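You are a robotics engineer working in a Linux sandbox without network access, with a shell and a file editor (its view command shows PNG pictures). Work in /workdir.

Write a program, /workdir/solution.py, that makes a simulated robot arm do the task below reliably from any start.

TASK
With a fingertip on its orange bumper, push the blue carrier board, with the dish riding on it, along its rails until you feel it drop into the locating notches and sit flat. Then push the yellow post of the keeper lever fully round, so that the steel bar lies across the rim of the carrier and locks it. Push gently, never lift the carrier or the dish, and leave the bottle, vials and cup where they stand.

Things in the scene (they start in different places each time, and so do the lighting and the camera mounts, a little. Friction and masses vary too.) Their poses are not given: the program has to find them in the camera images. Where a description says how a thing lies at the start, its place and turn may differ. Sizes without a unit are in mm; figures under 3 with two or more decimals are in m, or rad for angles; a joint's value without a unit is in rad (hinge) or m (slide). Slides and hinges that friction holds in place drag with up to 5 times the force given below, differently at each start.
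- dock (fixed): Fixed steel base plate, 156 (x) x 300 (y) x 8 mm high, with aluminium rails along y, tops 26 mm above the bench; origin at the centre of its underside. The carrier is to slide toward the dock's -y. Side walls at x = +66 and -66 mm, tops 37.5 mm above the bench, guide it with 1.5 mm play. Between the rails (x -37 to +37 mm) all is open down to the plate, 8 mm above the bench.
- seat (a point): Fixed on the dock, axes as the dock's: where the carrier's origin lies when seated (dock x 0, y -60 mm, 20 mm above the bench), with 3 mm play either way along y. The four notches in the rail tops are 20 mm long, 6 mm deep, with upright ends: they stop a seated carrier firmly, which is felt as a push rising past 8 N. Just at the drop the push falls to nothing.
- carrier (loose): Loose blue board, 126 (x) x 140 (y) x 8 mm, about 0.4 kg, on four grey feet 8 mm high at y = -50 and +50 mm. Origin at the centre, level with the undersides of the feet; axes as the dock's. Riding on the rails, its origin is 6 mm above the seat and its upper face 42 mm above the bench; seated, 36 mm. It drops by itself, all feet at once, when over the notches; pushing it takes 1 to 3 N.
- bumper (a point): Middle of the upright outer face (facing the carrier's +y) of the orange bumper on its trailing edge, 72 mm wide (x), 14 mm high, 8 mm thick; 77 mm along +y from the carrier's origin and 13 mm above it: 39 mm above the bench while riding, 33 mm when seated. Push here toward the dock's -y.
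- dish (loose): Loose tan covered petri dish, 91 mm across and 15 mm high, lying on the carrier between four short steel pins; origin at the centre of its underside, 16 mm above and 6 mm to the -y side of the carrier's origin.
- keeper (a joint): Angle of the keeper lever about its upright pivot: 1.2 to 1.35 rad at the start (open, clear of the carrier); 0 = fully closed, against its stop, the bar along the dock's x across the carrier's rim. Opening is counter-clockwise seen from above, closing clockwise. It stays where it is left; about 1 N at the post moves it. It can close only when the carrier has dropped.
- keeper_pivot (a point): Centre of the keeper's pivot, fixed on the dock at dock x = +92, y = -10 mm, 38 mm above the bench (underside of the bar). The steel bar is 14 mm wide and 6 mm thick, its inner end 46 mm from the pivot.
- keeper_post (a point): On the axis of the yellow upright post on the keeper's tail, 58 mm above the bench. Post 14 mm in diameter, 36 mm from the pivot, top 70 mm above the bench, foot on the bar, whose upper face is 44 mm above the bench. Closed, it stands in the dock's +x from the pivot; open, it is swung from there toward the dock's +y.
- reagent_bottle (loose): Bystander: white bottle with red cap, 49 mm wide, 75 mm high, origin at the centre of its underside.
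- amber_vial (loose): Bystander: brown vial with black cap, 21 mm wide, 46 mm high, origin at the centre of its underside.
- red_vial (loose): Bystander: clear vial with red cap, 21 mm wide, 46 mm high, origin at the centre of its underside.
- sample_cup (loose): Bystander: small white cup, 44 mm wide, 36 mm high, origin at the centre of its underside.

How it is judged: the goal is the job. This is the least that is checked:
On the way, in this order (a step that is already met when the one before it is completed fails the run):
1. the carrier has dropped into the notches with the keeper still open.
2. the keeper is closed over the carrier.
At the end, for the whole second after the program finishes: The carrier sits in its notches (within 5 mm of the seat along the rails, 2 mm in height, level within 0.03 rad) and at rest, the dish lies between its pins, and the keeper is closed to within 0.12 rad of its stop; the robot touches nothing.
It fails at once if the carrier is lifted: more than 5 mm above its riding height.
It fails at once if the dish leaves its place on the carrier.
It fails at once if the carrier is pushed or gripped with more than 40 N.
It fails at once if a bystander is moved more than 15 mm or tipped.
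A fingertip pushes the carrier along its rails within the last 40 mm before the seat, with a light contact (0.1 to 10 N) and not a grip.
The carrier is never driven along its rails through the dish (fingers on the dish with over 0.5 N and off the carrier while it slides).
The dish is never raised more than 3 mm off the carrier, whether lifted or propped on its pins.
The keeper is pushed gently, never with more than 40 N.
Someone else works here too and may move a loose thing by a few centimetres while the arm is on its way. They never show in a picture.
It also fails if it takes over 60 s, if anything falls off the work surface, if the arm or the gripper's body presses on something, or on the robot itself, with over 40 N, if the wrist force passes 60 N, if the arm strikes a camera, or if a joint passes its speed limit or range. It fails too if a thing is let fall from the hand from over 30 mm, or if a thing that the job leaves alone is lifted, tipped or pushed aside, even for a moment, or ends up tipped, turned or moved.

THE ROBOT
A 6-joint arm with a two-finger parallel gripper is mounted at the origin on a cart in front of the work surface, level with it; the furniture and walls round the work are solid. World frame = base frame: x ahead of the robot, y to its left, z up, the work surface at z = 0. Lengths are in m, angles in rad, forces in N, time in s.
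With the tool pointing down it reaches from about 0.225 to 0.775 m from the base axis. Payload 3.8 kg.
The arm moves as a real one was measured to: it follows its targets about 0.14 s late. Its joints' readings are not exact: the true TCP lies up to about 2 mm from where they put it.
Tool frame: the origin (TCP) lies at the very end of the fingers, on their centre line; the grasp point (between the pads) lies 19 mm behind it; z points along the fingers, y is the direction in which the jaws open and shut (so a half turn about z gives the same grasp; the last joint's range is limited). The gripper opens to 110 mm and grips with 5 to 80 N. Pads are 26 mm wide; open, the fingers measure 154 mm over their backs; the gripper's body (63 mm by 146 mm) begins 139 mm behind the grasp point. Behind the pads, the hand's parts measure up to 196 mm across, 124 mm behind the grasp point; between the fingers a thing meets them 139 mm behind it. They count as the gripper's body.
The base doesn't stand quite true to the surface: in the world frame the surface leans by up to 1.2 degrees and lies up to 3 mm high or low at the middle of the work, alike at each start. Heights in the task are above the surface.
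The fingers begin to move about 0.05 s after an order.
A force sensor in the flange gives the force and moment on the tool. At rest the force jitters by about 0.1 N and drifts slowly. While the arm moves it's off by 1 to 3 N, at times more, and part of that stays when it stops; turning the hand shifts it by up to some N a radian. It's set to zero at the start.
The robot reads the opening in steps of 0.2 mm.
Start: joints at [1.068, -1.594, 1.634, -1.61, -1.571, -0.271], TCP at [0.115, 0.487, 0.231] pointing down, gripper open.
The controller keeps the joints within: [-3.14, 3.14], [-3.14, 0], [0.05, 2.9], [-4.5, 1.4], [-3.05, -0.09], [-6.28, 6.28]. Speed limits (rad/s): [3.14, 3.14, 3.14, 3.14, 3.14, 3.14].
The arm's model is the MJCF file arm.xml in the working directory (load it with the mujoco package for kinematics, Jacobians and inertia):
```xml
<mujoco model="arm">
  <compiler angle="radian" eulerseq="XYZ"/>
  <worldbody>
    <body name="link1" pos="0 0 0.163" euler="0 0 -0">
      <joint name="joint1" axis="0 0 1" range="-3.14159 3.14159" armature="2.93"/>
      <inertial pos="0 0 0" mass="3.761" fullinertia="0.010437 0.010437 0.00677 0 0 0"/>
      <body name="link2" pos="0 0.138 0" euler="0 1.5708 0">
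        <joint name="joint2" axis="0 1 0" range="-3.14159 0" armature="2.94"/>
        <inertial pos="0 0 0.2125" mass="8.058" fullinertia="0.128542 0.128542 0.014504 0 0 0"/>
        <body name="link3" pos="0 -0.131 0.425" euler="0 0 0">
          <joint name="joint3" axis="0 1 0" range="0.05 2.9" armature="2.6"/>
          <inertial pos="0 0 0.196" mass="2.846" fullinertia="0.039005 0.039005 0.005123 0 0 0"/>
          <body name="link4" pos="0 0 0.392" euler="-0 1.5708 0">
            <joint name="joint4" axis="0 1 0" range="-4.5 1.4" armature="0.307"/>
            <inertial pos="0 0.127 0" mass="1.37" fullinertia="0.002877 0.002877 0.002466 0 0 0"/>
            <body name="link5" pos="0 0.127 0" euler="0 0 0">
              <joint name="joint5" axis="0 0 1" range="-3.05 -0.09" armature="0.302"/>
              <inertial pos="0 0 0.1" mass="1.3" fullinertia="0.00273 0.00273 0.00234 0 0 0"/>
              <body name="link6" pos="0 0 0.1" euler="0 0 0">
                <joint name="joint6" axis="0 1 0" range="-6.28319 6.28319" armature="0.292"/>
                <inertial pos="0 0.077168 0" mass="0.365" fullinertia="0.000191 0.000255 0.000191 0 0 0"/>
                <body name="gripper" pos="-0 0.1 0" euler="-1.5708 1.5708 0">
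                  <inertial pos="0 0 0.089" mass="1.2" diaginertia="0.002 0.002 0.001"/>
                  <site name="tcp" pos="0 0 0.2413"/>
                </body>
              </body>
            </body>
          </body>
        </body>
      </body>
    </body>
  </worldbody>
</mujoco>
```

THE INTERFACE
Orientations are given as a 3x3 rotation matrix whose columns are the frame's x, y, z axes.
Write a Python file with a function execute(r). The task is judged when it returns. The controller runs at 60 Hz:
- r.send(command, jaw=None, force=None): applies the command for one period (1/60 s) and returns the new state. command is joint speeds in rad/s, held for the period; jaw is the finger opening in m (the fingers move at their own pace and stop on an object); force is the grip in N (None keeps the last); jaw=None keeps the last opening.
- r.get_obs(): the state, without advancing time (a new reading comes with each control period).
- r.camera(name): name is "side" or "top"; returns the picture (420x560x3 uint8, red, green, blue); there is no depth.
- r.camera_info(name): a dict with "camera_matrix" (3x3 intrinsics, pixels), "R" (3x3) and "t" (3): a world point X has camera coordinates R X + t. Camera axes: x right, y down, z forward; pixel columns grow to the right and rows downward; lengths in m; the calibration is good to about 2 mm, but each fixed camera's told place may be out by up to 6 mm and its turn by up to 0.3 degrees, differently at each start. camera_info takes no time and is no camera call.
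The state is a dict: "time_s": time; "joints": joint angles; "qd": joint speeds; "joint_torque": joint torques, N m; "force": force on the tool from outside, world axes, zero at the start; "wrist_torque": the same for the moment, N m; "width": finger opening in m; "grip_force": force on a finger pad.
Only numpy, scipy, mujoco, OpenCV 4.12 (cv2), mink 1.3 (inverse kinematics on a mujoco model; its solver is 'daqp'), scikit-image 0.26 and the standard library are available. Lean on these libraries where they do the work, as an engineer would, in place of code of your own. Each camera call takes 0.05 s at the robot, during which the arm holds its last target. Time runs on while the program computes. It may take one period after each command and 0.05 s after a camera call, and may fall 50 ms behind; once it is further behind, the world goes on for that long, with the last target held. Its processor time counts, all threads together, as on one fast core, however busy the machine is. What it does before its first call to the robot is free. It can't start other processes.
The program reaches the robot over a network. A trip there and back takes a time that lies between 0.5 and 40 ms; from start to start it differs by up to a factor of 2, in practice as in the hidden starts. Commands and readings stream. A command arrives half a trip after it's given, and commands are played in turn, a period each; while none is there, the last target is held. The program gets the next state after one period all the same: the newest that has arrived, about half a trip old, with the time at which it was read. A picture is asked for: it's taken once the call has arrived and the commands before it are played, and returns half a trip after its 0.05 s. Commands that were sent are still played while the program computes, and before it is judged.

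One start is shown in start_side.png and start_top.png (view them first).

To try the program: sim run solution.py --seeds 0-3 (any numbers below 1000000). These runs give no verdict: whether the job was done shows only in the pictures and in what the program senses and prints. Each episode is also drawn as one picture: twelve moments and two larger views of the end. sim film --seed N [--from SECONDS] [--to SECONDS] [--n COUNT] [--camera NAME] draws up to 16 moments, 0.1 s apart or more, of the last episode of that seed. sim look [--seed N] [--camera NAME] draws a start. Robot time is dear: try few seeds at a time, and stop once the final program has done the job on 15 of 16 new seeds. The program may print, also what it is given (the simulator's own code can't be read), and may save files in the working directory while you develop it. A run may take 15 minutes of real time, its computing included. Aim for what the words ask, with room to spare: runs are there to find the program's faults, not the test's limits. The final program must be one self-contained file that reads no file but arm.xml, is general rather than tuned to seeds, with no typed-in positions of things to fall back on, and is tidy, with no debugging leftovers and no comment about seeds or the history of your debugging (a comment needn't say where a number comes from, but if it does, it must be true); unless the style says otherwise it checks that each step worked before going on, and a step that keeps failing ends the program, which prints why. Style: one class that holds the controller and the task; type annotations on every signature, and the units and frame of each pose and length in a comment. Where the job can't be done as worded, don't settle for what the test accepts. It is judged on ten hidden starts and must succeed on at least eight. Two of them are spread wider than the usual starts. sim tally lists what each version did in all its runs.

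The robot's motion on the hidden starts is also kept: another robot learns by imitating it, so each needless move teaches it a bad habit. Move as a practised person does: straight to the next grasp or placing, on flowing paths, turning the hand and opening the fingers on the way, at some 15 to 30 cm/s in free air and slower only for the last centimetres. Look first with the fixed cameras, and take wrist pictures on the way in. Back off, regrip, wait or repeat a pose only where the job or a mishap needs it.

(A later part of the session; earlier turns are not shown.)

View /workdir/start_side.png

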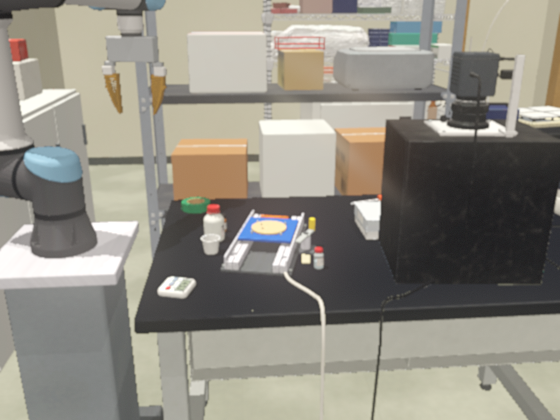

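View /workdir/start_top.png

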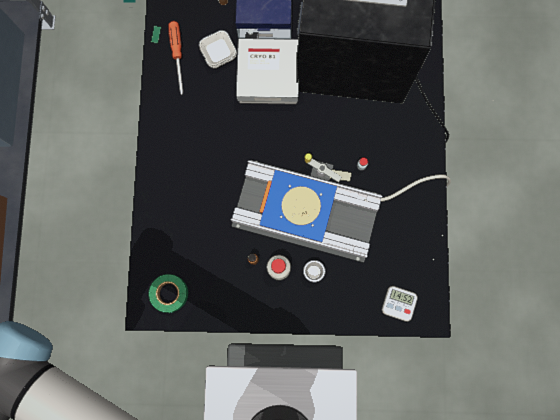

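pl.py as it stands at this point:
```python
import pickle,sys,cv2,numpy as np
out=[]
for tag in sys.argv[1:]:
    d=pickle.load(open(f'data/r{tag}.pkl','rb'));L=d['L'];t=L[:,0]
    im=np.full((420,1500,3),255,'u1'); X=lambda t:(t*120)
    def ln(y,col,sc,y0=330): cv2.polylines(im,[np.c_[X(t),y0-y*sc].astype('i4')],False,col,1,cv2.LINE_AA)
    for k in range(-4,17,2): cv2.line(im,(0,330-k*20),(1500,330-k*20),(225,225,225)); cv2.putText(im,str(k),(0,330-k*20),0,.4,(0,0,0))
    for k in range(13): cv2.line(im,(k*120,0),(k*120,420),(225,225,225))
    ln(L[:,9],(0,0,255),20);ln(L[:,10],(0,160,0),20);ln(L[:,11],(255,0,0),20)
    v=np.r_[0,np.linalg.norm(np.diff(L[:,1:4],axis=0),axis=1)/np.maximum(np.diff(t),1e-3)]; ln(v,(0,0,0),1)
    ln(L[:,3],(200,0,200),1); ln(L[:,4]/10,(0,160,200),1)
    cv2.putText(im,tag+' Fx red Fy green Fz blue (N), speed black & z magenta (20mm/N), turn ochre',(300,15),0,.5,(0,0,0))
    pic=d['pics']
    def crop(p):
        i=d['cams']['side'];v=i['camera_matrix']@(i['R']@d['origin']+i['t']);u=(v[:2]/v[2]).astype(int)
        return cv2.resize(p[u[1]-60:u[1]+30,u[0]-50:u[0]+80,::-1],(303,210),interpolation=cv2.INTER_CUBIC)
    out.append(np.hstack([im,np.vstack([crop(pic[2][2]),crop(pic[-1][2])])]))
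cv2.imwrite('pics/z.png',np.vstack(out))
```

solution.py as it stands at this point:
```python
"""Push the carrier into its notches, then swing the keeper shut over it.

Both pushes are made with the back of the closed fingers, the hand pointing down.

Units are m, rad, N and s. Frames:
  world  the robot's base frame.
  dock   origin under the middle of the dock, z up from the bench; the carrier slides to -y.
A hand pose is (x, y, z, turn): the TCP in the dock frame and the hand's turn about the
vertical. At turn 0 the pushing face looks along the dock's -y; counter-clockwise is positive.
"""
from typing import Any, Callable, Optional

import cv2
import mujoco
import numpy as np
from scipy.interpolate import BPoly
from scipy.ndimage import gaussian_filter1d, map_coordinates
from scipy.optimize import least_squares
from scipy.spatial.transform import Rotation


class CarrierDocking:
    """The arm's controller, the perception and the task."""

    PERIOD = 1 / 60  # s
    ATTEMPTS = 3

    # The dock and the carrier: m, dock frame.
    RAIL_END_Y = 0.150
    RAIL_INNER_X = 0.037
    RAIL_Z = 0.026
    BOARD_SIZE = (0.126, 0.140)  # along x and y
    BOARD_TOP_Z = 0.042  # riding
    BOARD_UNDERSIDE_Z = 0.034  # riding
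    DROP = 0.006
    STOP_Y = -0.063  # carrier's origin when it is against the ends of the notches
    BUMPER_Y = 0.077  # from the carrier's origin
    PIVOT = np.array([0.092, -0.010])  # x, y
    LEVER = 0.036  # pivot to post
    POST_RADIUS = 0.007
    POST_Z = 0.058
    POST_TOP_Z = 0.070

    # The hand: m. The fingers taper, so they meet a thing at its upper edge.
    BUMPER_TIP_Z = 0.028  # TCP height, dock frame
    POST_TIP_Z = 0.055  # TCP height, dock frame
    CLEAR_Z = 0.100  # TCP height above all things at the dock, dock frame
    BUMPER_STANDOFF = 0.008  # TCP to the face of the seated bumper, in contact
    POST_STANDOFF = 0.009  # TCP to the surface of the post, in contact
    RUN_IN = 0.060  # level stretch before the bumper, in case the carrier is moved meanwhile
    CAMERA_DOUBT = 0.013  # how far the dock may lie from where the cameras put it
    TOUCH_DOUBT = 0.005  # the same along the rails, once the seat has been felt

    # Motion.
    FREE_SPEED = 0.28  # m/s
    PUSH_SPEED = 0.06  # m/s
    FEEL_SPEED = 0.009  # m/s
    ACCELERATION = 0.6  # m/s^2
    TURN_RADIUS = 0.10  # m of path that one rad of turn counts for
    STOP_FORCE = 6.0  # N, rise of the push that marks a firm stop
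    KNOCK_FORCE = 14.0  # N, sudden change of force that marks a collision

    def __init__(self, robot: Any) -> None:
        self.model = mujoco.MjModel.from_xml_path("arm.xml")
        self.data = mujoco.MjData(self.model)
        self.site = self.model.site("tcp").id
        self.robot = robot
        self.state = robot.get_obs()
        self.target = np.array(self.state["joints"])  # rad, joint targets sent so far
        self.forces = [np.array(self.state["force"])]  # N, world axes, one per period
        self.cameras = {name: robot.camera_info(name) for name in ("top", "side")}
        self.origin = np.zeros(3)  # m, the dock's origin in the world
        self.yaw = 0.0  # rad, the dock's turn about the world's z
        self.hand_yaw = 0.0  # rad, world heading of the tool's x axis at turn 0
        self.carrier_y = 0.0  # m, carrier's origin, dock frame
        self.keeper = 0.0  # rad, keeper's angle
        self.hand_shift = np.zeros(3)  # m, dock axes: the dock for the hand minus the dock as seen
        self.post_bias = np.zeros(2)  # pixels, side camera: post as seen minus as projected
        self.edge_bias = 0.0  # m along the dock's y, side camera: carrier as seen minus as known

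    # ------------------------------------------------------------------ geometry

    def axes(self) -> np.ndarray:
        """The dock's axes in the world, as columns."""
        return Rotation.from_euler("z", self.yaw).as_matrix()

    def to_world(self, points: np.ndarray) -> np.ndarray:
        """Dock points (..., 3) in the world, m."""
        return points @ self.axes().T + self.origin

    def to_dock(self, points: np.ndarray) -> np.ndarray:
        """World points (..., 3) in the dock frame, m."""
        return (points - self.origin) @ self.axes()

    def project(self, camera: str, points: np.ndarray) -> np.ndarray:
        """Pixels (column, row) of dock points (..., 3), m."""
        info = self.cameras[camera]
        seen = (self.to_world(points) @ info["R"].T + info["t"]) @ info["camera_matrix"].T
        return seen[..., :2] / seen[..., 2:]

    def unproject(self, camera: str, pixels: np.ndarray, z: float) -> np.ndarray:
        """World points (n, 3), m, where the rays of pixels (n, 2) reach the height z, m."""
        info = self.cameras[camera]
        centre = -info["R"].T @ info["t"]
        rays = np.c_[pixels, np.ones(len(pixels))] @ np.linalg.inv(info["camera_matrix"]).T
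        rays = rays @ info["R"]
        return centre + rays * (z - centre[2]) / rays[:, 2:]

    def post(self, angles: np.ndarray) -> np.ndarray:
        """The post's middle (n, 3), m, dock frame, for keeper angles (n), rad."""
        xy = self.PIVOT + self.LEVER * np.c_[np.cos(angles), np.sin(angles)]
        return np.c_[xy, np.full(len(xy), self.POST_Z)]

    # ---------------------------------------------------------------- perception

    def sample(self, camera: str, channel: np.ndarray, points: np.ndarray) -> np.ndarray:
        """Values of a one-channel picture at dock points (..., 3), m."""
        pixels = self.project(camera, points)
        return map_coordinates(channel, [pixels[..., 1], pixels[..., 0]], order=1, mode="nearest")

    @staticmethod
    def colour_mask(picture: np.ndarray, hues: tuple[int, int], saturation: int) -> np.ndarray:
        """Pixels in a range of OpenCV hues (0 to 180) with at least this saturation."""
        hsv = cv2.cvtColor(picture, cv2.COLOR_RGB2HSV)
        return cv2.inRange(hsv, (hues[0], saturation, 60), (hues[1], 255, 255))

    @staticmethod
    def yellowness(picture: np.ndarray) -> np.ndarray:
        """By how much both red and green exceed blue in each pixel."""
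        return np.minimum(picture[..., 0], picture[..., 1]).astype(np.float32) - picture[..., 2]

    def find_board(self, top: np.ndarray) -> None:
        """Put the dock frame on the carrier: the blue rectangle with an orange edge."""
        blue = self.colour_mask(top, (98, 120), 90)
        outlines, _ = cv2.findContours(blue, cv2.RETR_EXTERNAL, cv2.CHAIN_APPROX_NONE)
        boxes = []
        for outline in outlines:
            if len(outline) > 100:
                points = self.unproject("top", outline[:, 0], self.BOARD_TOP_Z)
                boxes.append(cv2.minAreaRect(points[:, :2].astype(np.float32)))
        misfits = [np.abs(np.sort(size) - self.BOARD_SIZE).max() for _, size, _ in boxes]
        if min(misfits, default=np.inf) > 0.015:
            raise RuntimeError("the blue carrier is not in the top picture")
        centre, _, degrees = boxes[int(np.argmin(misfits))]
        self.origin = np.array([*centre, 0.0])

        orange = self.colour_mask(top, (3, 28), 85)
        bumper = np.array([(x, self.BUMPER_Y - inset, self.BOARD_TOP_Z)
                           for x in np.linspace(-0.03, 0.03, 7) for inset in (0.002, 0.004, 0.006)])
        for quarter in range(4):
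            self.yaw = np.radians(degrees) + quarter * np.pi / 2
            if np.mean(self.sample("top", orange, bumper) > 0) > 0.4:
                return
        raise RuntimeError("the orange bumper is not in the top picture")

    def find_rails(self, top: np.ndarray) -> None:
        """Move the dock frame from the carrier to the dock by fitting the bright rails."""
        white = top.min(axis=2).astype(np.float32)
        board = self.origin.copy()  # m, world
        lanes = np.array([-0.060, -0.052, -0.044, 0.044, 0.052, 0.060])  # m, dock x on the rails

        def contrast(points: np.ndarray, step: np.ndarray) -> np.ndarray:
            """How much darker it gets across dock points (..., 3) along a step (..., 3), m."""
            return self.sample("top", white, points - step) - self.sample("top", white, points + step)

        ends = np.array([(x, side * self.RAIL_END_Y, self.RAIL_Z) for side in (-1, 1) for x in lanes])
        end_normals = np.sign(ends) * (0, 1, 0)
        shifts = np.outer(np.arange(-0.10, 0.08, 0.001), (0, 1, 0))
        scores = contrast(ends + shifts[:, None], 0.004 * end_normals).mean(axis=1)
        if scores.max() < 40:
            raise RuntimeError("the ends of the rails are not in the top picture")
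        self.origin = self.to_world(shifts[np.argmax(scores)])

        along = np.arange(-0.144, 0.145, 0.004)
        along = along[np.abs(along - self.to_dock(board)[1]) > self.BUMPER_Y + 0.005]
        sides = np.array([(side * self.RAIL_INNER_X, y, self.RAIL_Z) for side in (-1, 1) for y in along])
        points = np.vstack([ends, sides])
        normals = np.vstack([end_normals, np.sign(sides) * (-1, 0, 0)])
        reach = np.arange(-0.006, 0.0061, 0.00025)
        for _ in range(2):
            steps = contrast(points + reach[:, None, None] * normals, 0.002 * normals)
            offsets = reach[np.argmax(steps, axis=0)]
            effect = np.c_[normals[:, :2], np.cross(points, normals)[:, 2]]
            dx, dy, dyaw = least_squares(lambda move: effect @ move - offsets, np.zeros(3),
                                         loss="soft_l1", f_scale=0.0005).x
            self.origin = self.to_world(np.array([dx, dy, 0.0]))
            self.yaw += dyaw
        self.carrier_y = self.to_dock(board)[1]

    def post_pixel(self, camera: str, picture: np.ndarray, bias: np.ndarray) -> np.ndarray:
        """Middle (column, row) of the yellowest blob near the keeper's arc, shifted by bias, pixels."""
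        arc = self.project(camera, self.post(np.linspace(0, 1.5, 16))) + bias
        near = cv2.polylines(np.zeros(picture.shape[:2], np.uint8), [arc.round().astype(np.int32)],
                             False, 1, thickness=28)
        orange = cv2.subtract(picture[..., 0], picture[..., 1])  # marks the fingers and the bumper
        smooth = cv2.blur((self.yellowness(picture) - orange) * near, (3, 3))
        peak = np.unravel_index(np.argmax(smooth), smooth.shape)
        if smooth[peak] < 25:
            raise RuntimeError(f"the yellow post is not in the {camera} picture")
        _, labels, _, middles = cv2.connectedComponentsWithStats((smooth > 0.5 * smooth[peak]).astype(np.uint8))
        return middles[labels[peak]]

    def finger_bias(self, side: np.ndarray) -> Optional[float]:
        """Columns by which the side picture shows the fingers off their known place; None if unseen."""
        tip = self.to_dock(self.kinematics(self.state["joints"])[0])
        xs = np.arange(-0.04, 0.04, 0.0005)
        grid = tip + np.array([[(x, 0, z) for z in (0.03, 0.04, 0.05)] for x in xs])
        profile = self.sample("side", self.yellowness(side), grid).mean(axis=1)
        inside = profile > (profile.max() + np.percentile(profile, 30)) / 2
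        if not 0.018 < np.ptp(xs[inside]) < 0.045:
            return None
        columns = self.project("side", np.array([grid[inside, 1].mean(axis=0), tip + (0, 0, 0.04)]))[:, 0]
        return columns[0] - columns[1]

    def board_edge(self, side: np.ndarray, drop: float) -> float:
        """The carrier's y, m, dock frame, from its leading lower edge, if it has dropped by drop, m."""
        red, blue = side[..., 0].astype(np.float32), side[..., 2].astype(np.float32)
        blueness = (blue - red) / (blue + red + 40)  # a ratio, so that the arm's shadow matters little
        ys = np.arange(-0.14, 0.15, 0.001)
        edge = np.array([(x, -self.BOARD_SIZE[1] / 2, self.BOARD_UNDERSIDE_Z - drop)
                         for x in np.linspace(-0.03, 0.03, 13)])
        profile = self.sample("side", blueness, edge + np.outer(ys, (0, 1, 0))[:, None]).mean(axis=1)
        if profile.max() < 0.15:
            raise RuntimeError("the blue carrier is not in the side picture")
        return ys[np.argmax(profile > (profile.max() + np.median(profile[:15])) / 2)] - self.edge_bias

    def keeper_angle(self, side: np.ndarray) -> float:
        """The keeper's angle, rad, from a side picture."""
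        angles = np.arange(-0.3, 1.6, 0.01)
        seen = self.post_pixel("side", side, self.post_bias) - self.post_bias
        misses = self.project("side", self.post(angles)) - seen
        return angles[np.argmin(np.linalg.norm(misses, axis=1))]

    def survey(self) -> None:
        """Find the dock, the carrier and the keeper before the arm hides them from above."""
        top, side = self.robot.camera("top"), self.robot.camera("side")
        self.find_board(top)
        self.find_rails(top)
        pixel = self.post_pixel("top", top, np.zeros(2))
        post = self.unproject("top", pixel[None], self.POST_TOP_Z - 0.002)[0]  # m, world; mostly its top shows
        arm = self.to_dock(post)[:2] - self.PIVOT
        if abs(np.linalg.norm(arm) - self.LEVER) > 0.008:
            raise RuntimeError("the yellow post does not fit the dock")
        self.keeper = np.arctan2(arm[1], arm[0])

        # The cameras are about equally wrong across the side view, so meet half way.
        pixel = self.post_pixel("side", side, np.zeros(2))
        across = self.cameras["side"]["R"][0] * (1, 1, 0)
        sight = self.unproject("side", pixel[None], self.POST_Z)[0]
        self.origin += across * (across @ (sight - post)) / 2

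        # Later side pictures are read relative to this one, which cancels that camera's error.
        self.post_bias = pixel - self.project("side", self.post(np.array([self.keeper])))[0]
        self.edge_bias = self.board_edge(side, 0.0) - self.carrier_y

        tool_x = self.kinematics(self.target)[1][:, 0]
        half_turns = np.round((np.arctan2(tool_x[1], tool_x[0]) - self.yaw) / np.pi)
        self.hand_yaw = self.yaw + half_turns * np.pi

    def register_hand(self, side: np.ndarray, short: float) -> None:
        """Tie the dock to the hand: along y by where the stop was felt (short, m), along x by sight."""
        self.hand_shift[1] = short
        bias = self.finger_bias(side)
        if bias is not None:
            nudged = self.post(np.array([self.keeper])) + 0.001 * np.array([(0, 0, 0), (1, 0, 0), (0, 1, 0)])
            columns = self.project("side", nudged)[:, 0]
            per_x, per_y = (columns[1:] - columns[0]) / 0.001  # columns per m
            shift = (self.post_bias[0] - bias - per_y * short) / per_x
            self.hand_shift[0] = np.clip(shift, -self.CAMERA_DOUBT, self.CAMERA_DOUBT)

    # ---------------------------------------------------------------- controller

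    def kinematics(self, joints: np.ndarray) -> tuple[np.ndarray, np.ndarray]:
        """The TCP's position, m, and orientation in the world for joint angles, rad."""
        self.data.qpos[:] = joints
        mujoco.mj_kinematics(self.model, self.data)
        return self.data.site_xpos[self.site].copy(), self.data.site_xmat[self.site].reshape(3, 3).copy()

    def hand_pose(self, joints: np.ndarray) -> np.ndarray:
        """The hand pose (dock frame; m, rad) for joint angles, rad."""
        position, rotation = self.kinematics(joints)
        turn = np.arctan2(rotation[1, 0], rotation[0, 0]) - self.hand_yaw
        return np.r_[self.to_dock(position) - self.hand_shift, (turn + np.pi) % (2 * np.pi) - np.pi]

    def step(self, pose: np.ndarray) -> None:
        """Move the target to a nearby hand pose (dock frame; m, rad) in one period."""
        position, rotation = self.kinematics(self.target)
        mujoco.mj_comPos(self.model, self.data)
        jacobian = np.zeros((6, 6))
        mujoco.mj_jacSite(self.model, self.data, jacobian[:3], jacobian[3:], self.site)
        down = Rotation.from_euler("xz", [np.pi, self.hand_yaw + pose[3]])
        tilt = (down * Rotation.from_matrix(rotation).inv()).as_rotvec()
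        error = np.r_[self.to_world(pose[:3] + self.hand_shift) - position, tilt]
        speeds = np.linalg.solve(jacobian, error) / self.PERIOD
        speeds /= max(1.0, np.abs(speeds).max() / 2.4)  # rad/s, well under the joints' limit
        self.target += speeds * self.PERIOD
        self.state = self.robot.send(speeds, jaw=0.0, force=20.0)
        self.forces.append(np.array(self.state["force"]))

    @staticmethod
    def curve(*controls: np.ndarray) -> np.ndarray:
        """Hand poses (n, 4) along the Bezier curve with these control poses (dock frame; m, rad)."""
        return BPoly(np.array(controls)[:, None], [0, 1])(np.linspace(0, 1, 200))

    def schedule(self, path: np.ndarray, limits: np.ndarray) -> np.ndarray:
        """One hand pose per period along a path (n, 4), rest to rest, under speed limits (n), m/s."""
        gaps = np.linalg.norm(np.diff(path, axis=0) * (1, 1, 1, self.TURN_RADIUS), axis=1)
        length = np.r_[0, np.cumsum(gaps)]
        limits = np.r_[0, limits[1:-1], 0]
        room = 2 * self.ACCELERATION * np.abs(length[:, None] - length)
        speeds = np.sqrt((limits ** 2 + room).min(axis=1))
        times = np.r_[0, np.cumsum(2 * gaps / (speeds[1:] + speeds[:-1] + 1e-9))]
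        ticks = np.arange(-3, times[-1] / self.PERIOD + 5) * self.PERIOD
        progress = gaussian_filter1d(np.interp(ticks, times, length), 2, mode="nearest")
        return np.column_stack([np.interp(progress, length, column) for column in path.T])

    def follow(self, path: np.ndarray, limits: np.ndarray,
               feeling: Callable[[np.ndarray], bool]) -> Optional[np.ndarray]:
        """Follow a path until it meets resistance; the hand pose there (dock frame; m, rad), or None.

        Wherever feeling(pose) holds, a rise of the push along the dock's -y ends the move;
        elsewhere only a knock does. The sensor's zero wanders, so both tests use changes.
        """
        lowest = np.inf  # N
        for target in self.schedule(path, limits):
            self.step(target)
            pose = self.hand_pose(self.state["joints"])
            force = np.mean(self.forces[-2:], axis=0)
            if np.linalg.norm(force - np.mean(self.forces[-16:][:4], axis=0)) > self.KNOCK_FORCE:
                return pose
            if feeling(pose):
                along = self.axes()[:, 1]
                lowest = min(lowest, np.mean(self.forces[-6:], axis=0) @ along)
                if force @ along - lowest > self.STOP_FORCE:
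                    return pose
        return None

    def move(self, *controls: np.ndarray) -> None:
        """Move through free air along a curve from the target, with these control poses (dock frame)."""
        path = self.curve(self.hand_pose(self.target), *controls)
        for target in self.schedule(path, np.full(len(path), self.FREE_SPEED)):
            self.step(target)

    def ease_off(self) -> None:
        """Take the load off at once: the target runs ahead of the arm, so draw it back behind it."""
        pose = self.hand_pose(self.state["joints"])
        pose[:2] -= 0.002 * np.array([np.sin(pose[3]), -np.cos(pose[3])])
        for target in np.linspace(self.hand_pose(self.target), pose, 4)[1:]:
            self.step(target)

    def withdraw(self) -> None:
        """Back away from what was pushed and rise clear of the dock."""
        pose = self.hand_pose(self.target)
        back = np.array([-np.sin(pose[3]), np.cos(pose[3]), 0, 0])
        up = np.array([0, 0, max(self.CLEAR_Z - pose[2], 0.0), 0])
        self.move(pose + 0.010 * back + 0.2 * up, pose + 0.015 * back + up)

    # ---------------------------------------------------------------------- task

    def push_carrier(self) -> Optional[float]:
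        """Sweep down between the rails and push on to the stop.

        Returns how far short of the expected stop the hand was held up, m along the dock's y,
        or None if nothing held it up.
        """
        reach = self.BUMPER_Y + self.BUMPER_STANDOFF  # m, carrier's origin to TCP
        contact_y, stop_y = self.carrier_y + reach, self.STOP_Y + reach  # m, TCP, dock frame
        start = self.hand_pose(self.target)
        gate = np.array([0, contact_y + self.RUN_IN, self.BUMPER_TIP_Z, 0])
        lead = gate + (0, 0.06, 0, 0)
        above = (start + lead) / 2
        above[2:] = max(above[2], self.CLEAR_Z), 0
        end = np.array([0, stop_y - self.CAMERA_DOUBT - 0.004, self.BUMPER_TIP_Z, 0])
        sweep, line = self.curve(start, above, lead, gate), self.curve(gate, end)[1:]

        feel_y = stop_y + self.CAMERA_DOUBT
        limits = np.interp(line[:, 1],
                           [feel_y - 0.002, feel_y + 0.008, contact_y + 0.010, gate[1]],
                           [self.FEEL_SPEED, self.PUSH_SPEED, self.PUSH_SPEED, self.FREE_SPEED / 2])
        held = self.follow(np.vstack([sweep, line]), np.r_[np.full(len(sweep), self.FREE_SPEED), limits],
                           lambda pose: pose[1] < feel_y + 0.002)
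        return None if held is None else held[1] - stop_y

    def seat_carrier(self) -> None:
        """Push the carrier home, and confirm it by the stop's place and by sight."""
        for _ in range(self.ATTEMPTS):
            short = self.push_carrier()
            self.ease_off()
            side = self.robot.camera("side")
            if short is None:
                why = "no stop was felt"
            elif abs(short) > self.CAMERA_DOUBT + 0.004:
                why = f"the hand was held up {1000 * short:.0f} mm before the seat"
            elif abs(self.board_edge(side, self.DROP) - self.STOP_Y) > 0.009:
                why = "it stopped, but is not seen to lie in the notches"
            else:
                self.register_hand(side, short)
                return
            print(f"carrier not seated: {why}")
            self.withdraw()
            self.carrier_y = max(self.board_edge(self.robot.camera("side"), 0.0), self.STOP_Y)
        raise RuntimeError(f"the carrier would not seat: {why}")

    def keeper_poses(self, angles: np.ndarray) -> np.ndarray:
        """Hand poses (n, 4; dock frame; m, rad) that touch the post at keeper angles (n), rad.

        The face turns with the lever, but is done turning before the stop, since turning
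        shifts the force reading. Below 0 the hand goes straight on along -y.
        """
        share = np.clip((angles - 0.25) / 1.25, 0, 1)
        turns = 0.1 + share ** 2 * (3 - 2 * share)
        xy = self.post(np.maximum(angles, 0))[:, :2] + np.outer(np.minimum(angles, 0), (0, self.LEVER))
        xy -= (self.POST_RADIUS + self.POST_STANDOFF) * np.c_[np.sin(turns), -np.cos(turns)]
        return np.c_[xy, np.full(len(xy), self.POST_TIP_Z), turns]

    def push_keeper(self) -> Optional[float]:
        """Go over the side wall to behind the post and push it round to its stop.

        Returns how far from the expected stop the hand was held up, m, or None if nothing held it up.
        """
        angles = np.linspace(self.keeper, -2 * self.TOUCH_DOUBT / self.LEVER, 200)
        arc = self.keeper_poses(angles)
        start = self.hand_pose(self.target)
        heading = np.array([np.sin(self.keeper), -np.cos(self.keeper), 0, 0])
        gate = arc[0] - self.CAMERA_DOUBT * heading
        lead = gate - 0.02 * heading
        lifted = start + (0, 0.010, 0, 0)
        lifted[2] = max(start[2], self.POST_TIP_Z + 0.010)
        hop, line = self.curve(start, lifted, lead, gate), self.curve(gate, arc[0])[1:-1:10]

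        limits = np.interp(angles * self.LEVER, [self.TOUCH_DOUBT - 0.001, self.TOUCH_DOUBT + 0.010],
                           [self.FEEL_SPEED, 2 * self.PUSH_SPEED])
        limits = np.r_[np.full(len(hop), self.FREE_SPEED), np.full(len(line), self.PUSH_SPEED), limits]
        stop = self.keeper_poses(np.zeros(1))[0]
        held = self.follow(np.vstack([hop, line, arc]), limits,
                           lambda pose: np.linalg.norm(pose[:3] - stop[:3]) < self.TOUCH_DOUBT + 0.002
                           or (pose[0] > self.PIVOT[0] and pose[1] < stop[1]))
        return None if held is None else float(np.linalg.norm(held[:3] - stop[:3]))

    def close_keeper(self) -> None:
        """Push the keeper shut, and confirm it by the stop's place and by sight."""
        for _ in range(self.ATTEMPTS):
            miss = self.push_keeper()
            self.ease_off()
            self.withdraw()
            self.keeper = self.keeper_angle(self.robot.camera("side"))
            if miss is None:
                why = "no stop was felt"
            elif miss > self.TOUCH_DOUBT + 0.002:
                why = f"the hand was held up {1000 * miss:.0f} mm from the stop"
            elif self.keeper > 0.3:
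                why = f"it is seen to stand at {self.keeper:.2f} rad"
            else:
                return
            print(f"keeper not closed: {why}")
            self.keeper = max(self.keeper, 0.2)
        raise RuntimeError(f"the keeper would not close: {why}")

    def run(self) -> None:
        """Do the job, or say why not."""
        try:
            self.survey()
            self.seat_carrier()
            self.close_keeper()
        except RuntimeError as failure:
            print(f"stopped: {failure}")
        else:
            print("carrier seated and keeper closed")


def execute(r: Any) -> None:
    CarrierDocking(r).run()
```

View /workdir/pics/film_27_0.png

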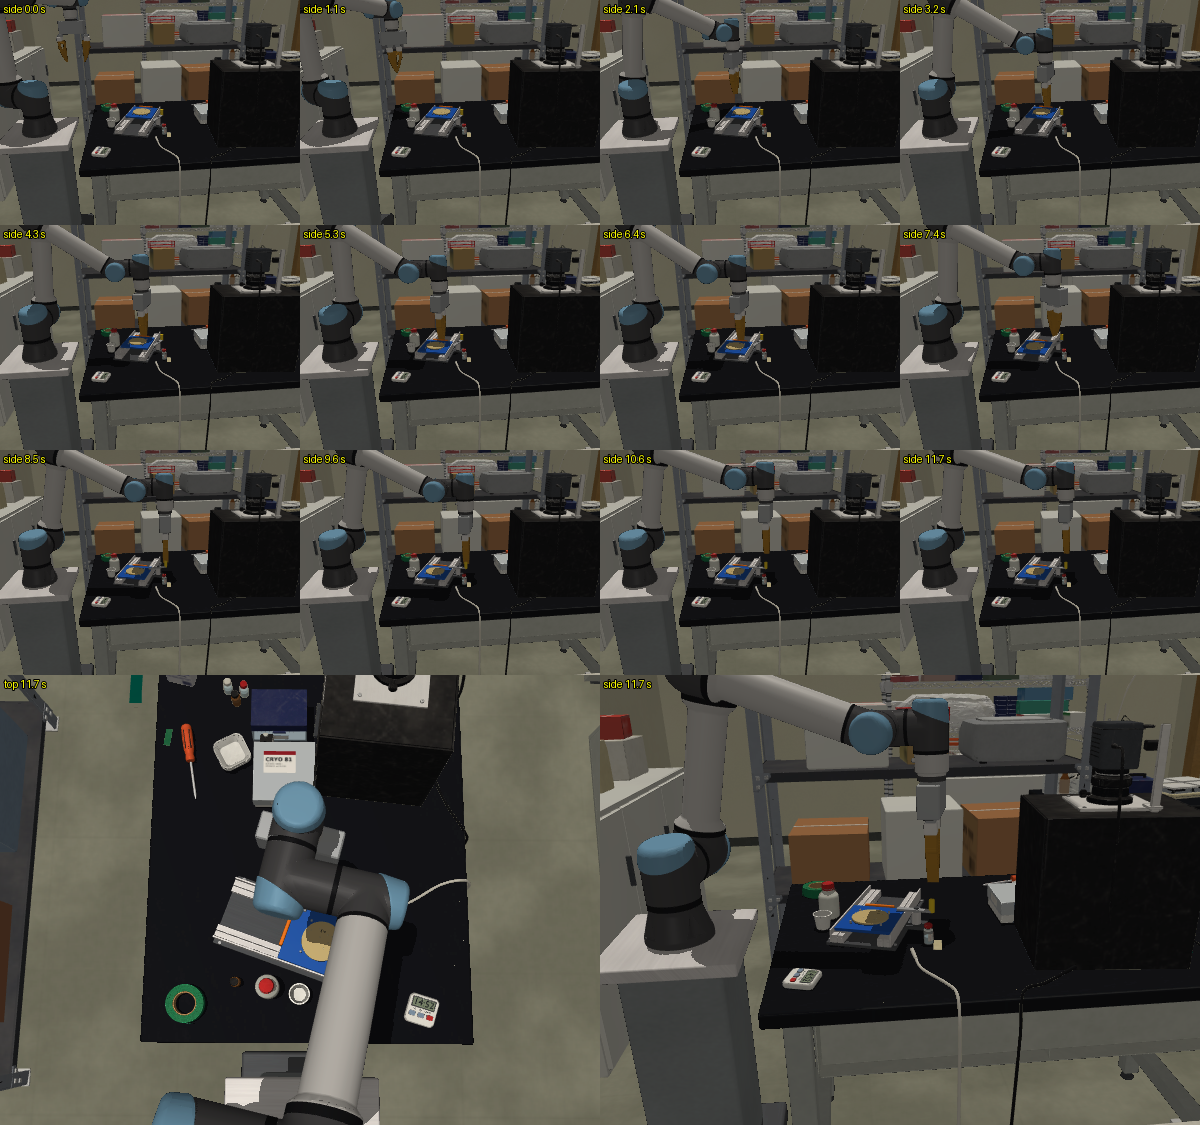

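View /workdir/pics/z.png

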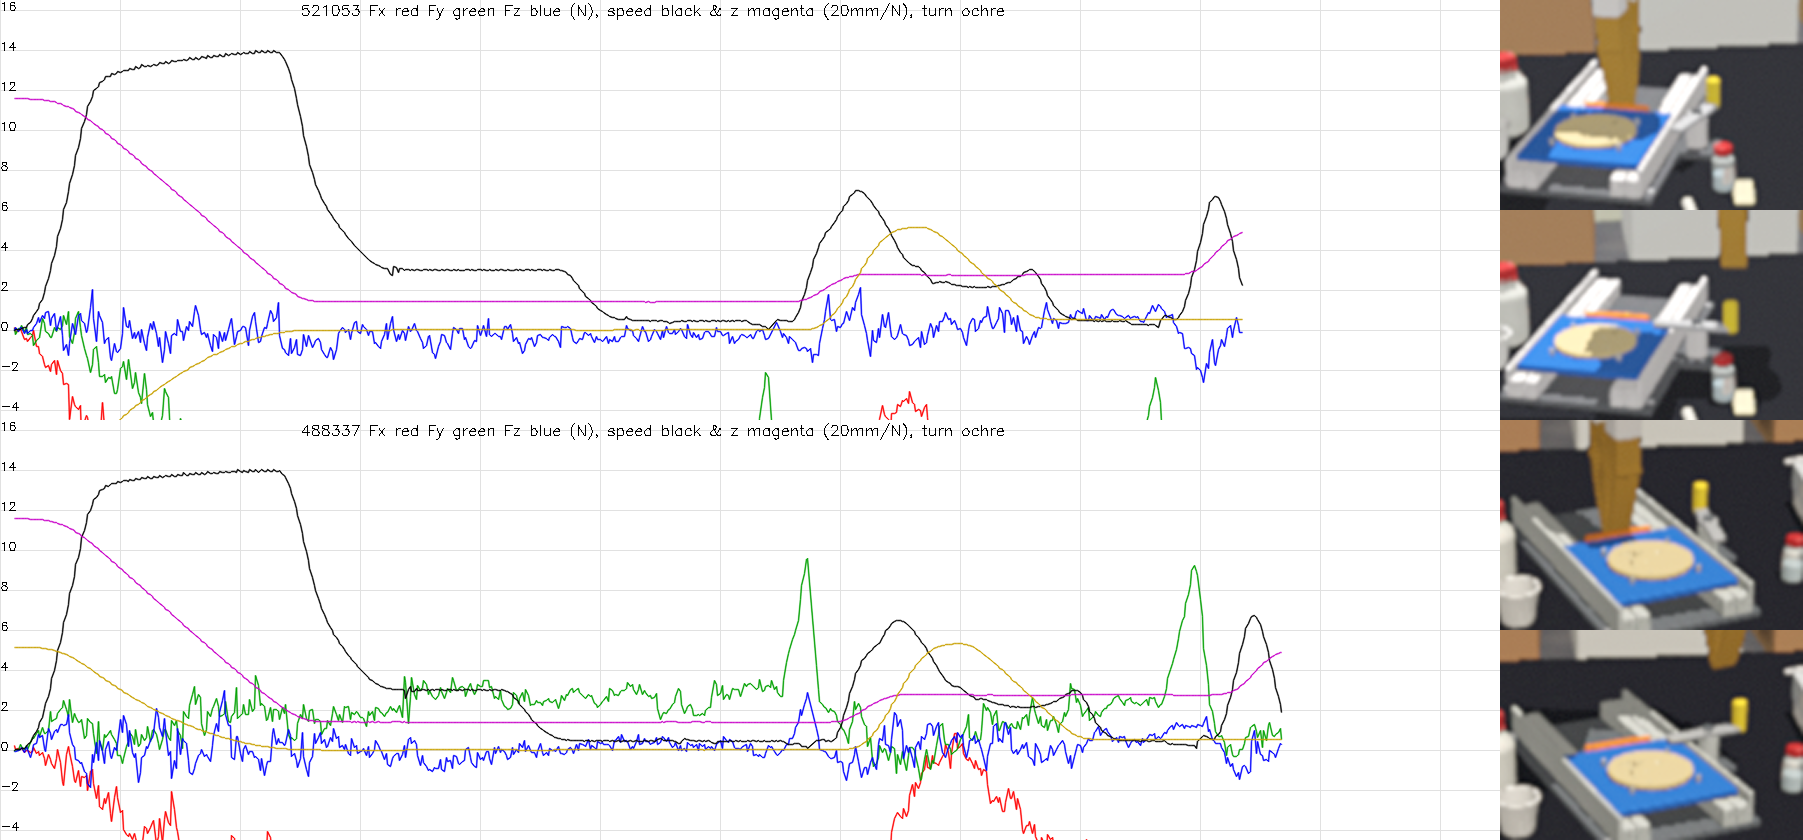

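```bash
cd /workdir; python - <<'E'
s=open('solution.py').read()
def rep(a,b):
    global s
    assert a in s,a
    s=s.replace(a,b)
rep('PUSH_SPEED = 0.06','PUSH_SPEED = 0.07'); rep('FEEL_SPEED = 0.009','FEEL_SPEED = 0.011'); rep('STOP_FORCE = 6.0','STOP_FORCE = 7.0')
rep('''    TOUCH_DOUBT = 0.005  # the same along the rails, once the seat has been felt
''','''    TOUCH_DOUBT = 0.005  # the same once the dock has been tied to the hand
    OVERRUN = 0.006  # how much further off than that a stop is still looked for and believed
''')
i=s.index('        gaps = np.linalg.norm(np.diff(path'); j=s.index('    def follow')
s=s[:i]+'''        steps = np.diff(path, axis=0) * (1, 1, 1, self.TURN_RADIUS)
        gaps = np.linalg.norm(steps, axis=1) + 1e-9
        length = np.r_[0, np.cumsum(gaps)]
        bends = np.linalg.norm(np.diff(steps / gaps[:, None], axis=0), axis=1) + 1e-9
        radii = gaussian_filter1d(gaps[1:], 10) / gaussian_filter1d(bends, 10)
        limits = np.r_[0, np.minimum(limits[1:-1], np.sqrt(2 * self.ACCELERATION * radii)), 0]
        room = 2 * self.ACCELERATION * np.abs(length[:, None] - length)
        speeds = np.sqrt((limits ** 2 + room).min(axis=1))
        times = np.r_[0, np.cumsum(2 * gaps / (speeds[1:] + speeds[:-1]))]
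        ticks = np.arange(-3, times[-1] / self.PERIOD + 5) * self.PERIOD
        poses = np.column_stack([np.interp(ticks, times, column) for column in path.T])
        return gaussian_filter1d(poses, 2, axis=0, mode="nearest")

'''+s[j:]
rep('stop_y - self.CAMERA_DOUBT - 0.004','stop_y - self.CAMERA_DOUBT - self.OVERRUN')
rep('pose[1] < feel_y + 0.002','pose[1] < feel_y + self.OVERRUN')
rep('abs(short) > self.CAMERA_DOUBT + 0.004','abs(short) > self.CAMERA_DOUBT + self.OVERRUN')
rep('-2 * self.TOUCH_DOUBT / self.LEVER','-(self.TOUCH_DOUBT + self.OVERRUN) / self.LEVER')
rep('''        lifted = start + (0, 0.010, 0, 0)
        lifted[2] = max(start[2], self.POST_TIP_Z + 0.010)
        hop, line = self.curve(start, lifted, lead, gate), self.curve(gate, arc[0])[1:-1:10]
''','''        lifted, above = start + (0, 0.010, 0, 0), lead.copy()
        lifted[2] = above[2] = max(start[2], self.POST_TIP_Z + 0.005)
        hop, line = self.curve(start, lifted, above, lead, gate), self.curve(gate, arc[0])[1:-1:10]
''')
rep('gate = arc[0] - self.CAMERA_DOUBT * heading\n        lead = gate - 0.02 * heading','gate = arc[0] - (self.TOUCH_DOUBT + self.OVERRUN) * heading\n        lead = gate - 0.015 * heading')
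rep('''        held = self.follow(np.vstack([hop, line, arc]), limits,
                           lambda pose: np.linalg.norm(pose[:3] - stop[:3]) < self.TOUCH_DOUBT + 0.002
                           or (pose[0] > self.PIVOT[0] and pose[1] < stop[1]))
        return None if held is None else float(np.linalg.norm(held[:3] - stop[:3]))''','''        held = self.follow(np.vstack([hop, line, arc]), limits,
                           lambda pose: pose[2] < self.POST_TIP_Z + 0.003 and abs(pose[0] - stop[0]) < 0.005
                           and pose[1] < stop[1] + self.TOUCH_DOUBT + 0.002)
        return None if held is None else held[1] - stop[1]''')
rep('Returns how far from the expected stop the hand was held up, m, or None if nothing held it up.','''Returns how far short of the expected stop the hand was held up, m along the dock's y,
        or None if nothing held it up.''')
rep('miss = self.push_keeper()','short = self.push_keeper()'); rep('if miss is None','if short is None')
rep('''elif miss > self.TOUCH_DOUBT + 0.002:
                why = f"the hand was held up {1000 * miss:.0f} mm from the stop"''','''elif short > self.TOUCH_DOUBT:
                why = f"the hand was held up {1000 * short:.0f} mm before the stop"''')
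open('solution.py','w').write(s)
E
sed -i 's/^    ln(L\[:,9\].*/    k=np.argmin(abs(L[:,3]-29)[:250]); L[:,9:12]-=L[k:k+20,9:12].mean(0); ln(L[:,9],(0,0,255),20);ln(L[:,10],(0,160,0),20);ln(L[:,11],(255,0,0),20)/' pl.py
cat solution.py tail.py > dev.py; sim run dev.py --seeds 2-7 | grep -v -e drawn -e printed; python pl.py 505538 502959 523997 511435
```

View /workdir/pics/z.png

```text
seed 2: ran (11.12 s)
  peaks (forces smoothed over 0.04 s; joint_speed as a share of its limit): {'wrist_N': 10.55, 'joint_speed': 0.65}
    carrier seated and keeper closed
    505538 cy 0.033 [ 0.519 -0.     0.   ] yaw -0.29 shift [-2.3 -1.9  0. ] board_edge=0.041 push_carrier=-0.0019 board_edge=-0.0674 finger_bias=0.0988 push_keeper=-0.0023 keeper_angle=-0.21
seed 3: ran (9.95 s)
  peaks (forces smoothed over 0.04 s; joint_speed as a share of its limit): {'wrist_N': 9.52, 'joint_speed': 0.66}
    carrier seated and keeper closed
    502959 cy 0.016 [0.538 0.067 0.   ] yaw 0.06 shift [-0.4  6.1  0. ] board_edge=0.008 push_carrier=0.0061 board_edge=-0.0634 finger_bias=1.415 push_keeper=-0.0023 keeper_angle=-0.3
seed 4: ran (10.85 s)
  peaks (forces smoothed over 0.04 s; joint_speed as a share of its limit): {'wrist_N': 10.43, 'joint_speed': 0.62}
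    carrier seated and keeper closed
    523997 cy 0.012 [ 0.555 -0.066  0.   ] yaw -0.30 shift [5.6 0.4 0. ] board_edge=0.008 push_carrier=0.0004 board_edge=-0.0639 finger_bias=-1.0368 push_keeper=-0.0018 keeper_angle=-0.28
seed 5: ran (10.43 s)
  peaks (forces smoothed over 0.04 s; joint_speed as a share of its limit): {'wrist_N': 8.69, 'joint_speed': 0.61}
    carrier seated and keeper closed
    511435 cy 0.013 [0.554 0.021 0.   ] yaw -0.16 shift [2.2 1.3 0. ] board_edge=0.023 push_carrier=0.0013 board_edge=-0.0662 finger_bias=-1.5803 push_keeper=-0.0015 keeper_angle=-0.3
seed 6: ran (10.37 s)
  peaks (forces smoothed over 0.04 s; joint_speed as a share of its limit): {'wrist_N': 8.82, 'joint_speed': 0.64}
    carrier seated and keeper closed
    498060 cy 0.027 [0.517 0.072 0.   ] yaw -0.09 shift [-2.7  2.8  0. ] board_edge=0.039 push_carrier=0.0028 board_edge=-0.0668 finger_bias=1.5214 push_keeper=-0.0025 keeper_angle=-0.17
seed 7: ran (10.88 s)
  peaks (forces smoothed over 0.04 s; joint_speed as a share of its limit): {'wrist_N': 11.12, 'joint_speed': 0.64}
    carrier seated and keeper closed
    499470 cy 0.042 [0.468 0.017 0.   ] yaw -0.19 shift [1.2 0.5 0. ] board_edge=0.047 push_carrier=0.0005 board_edge=-0.0668 finger_bias=-1.9579 push_keeper=-0.0029 keeper_angle=-0.3
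6 run
```

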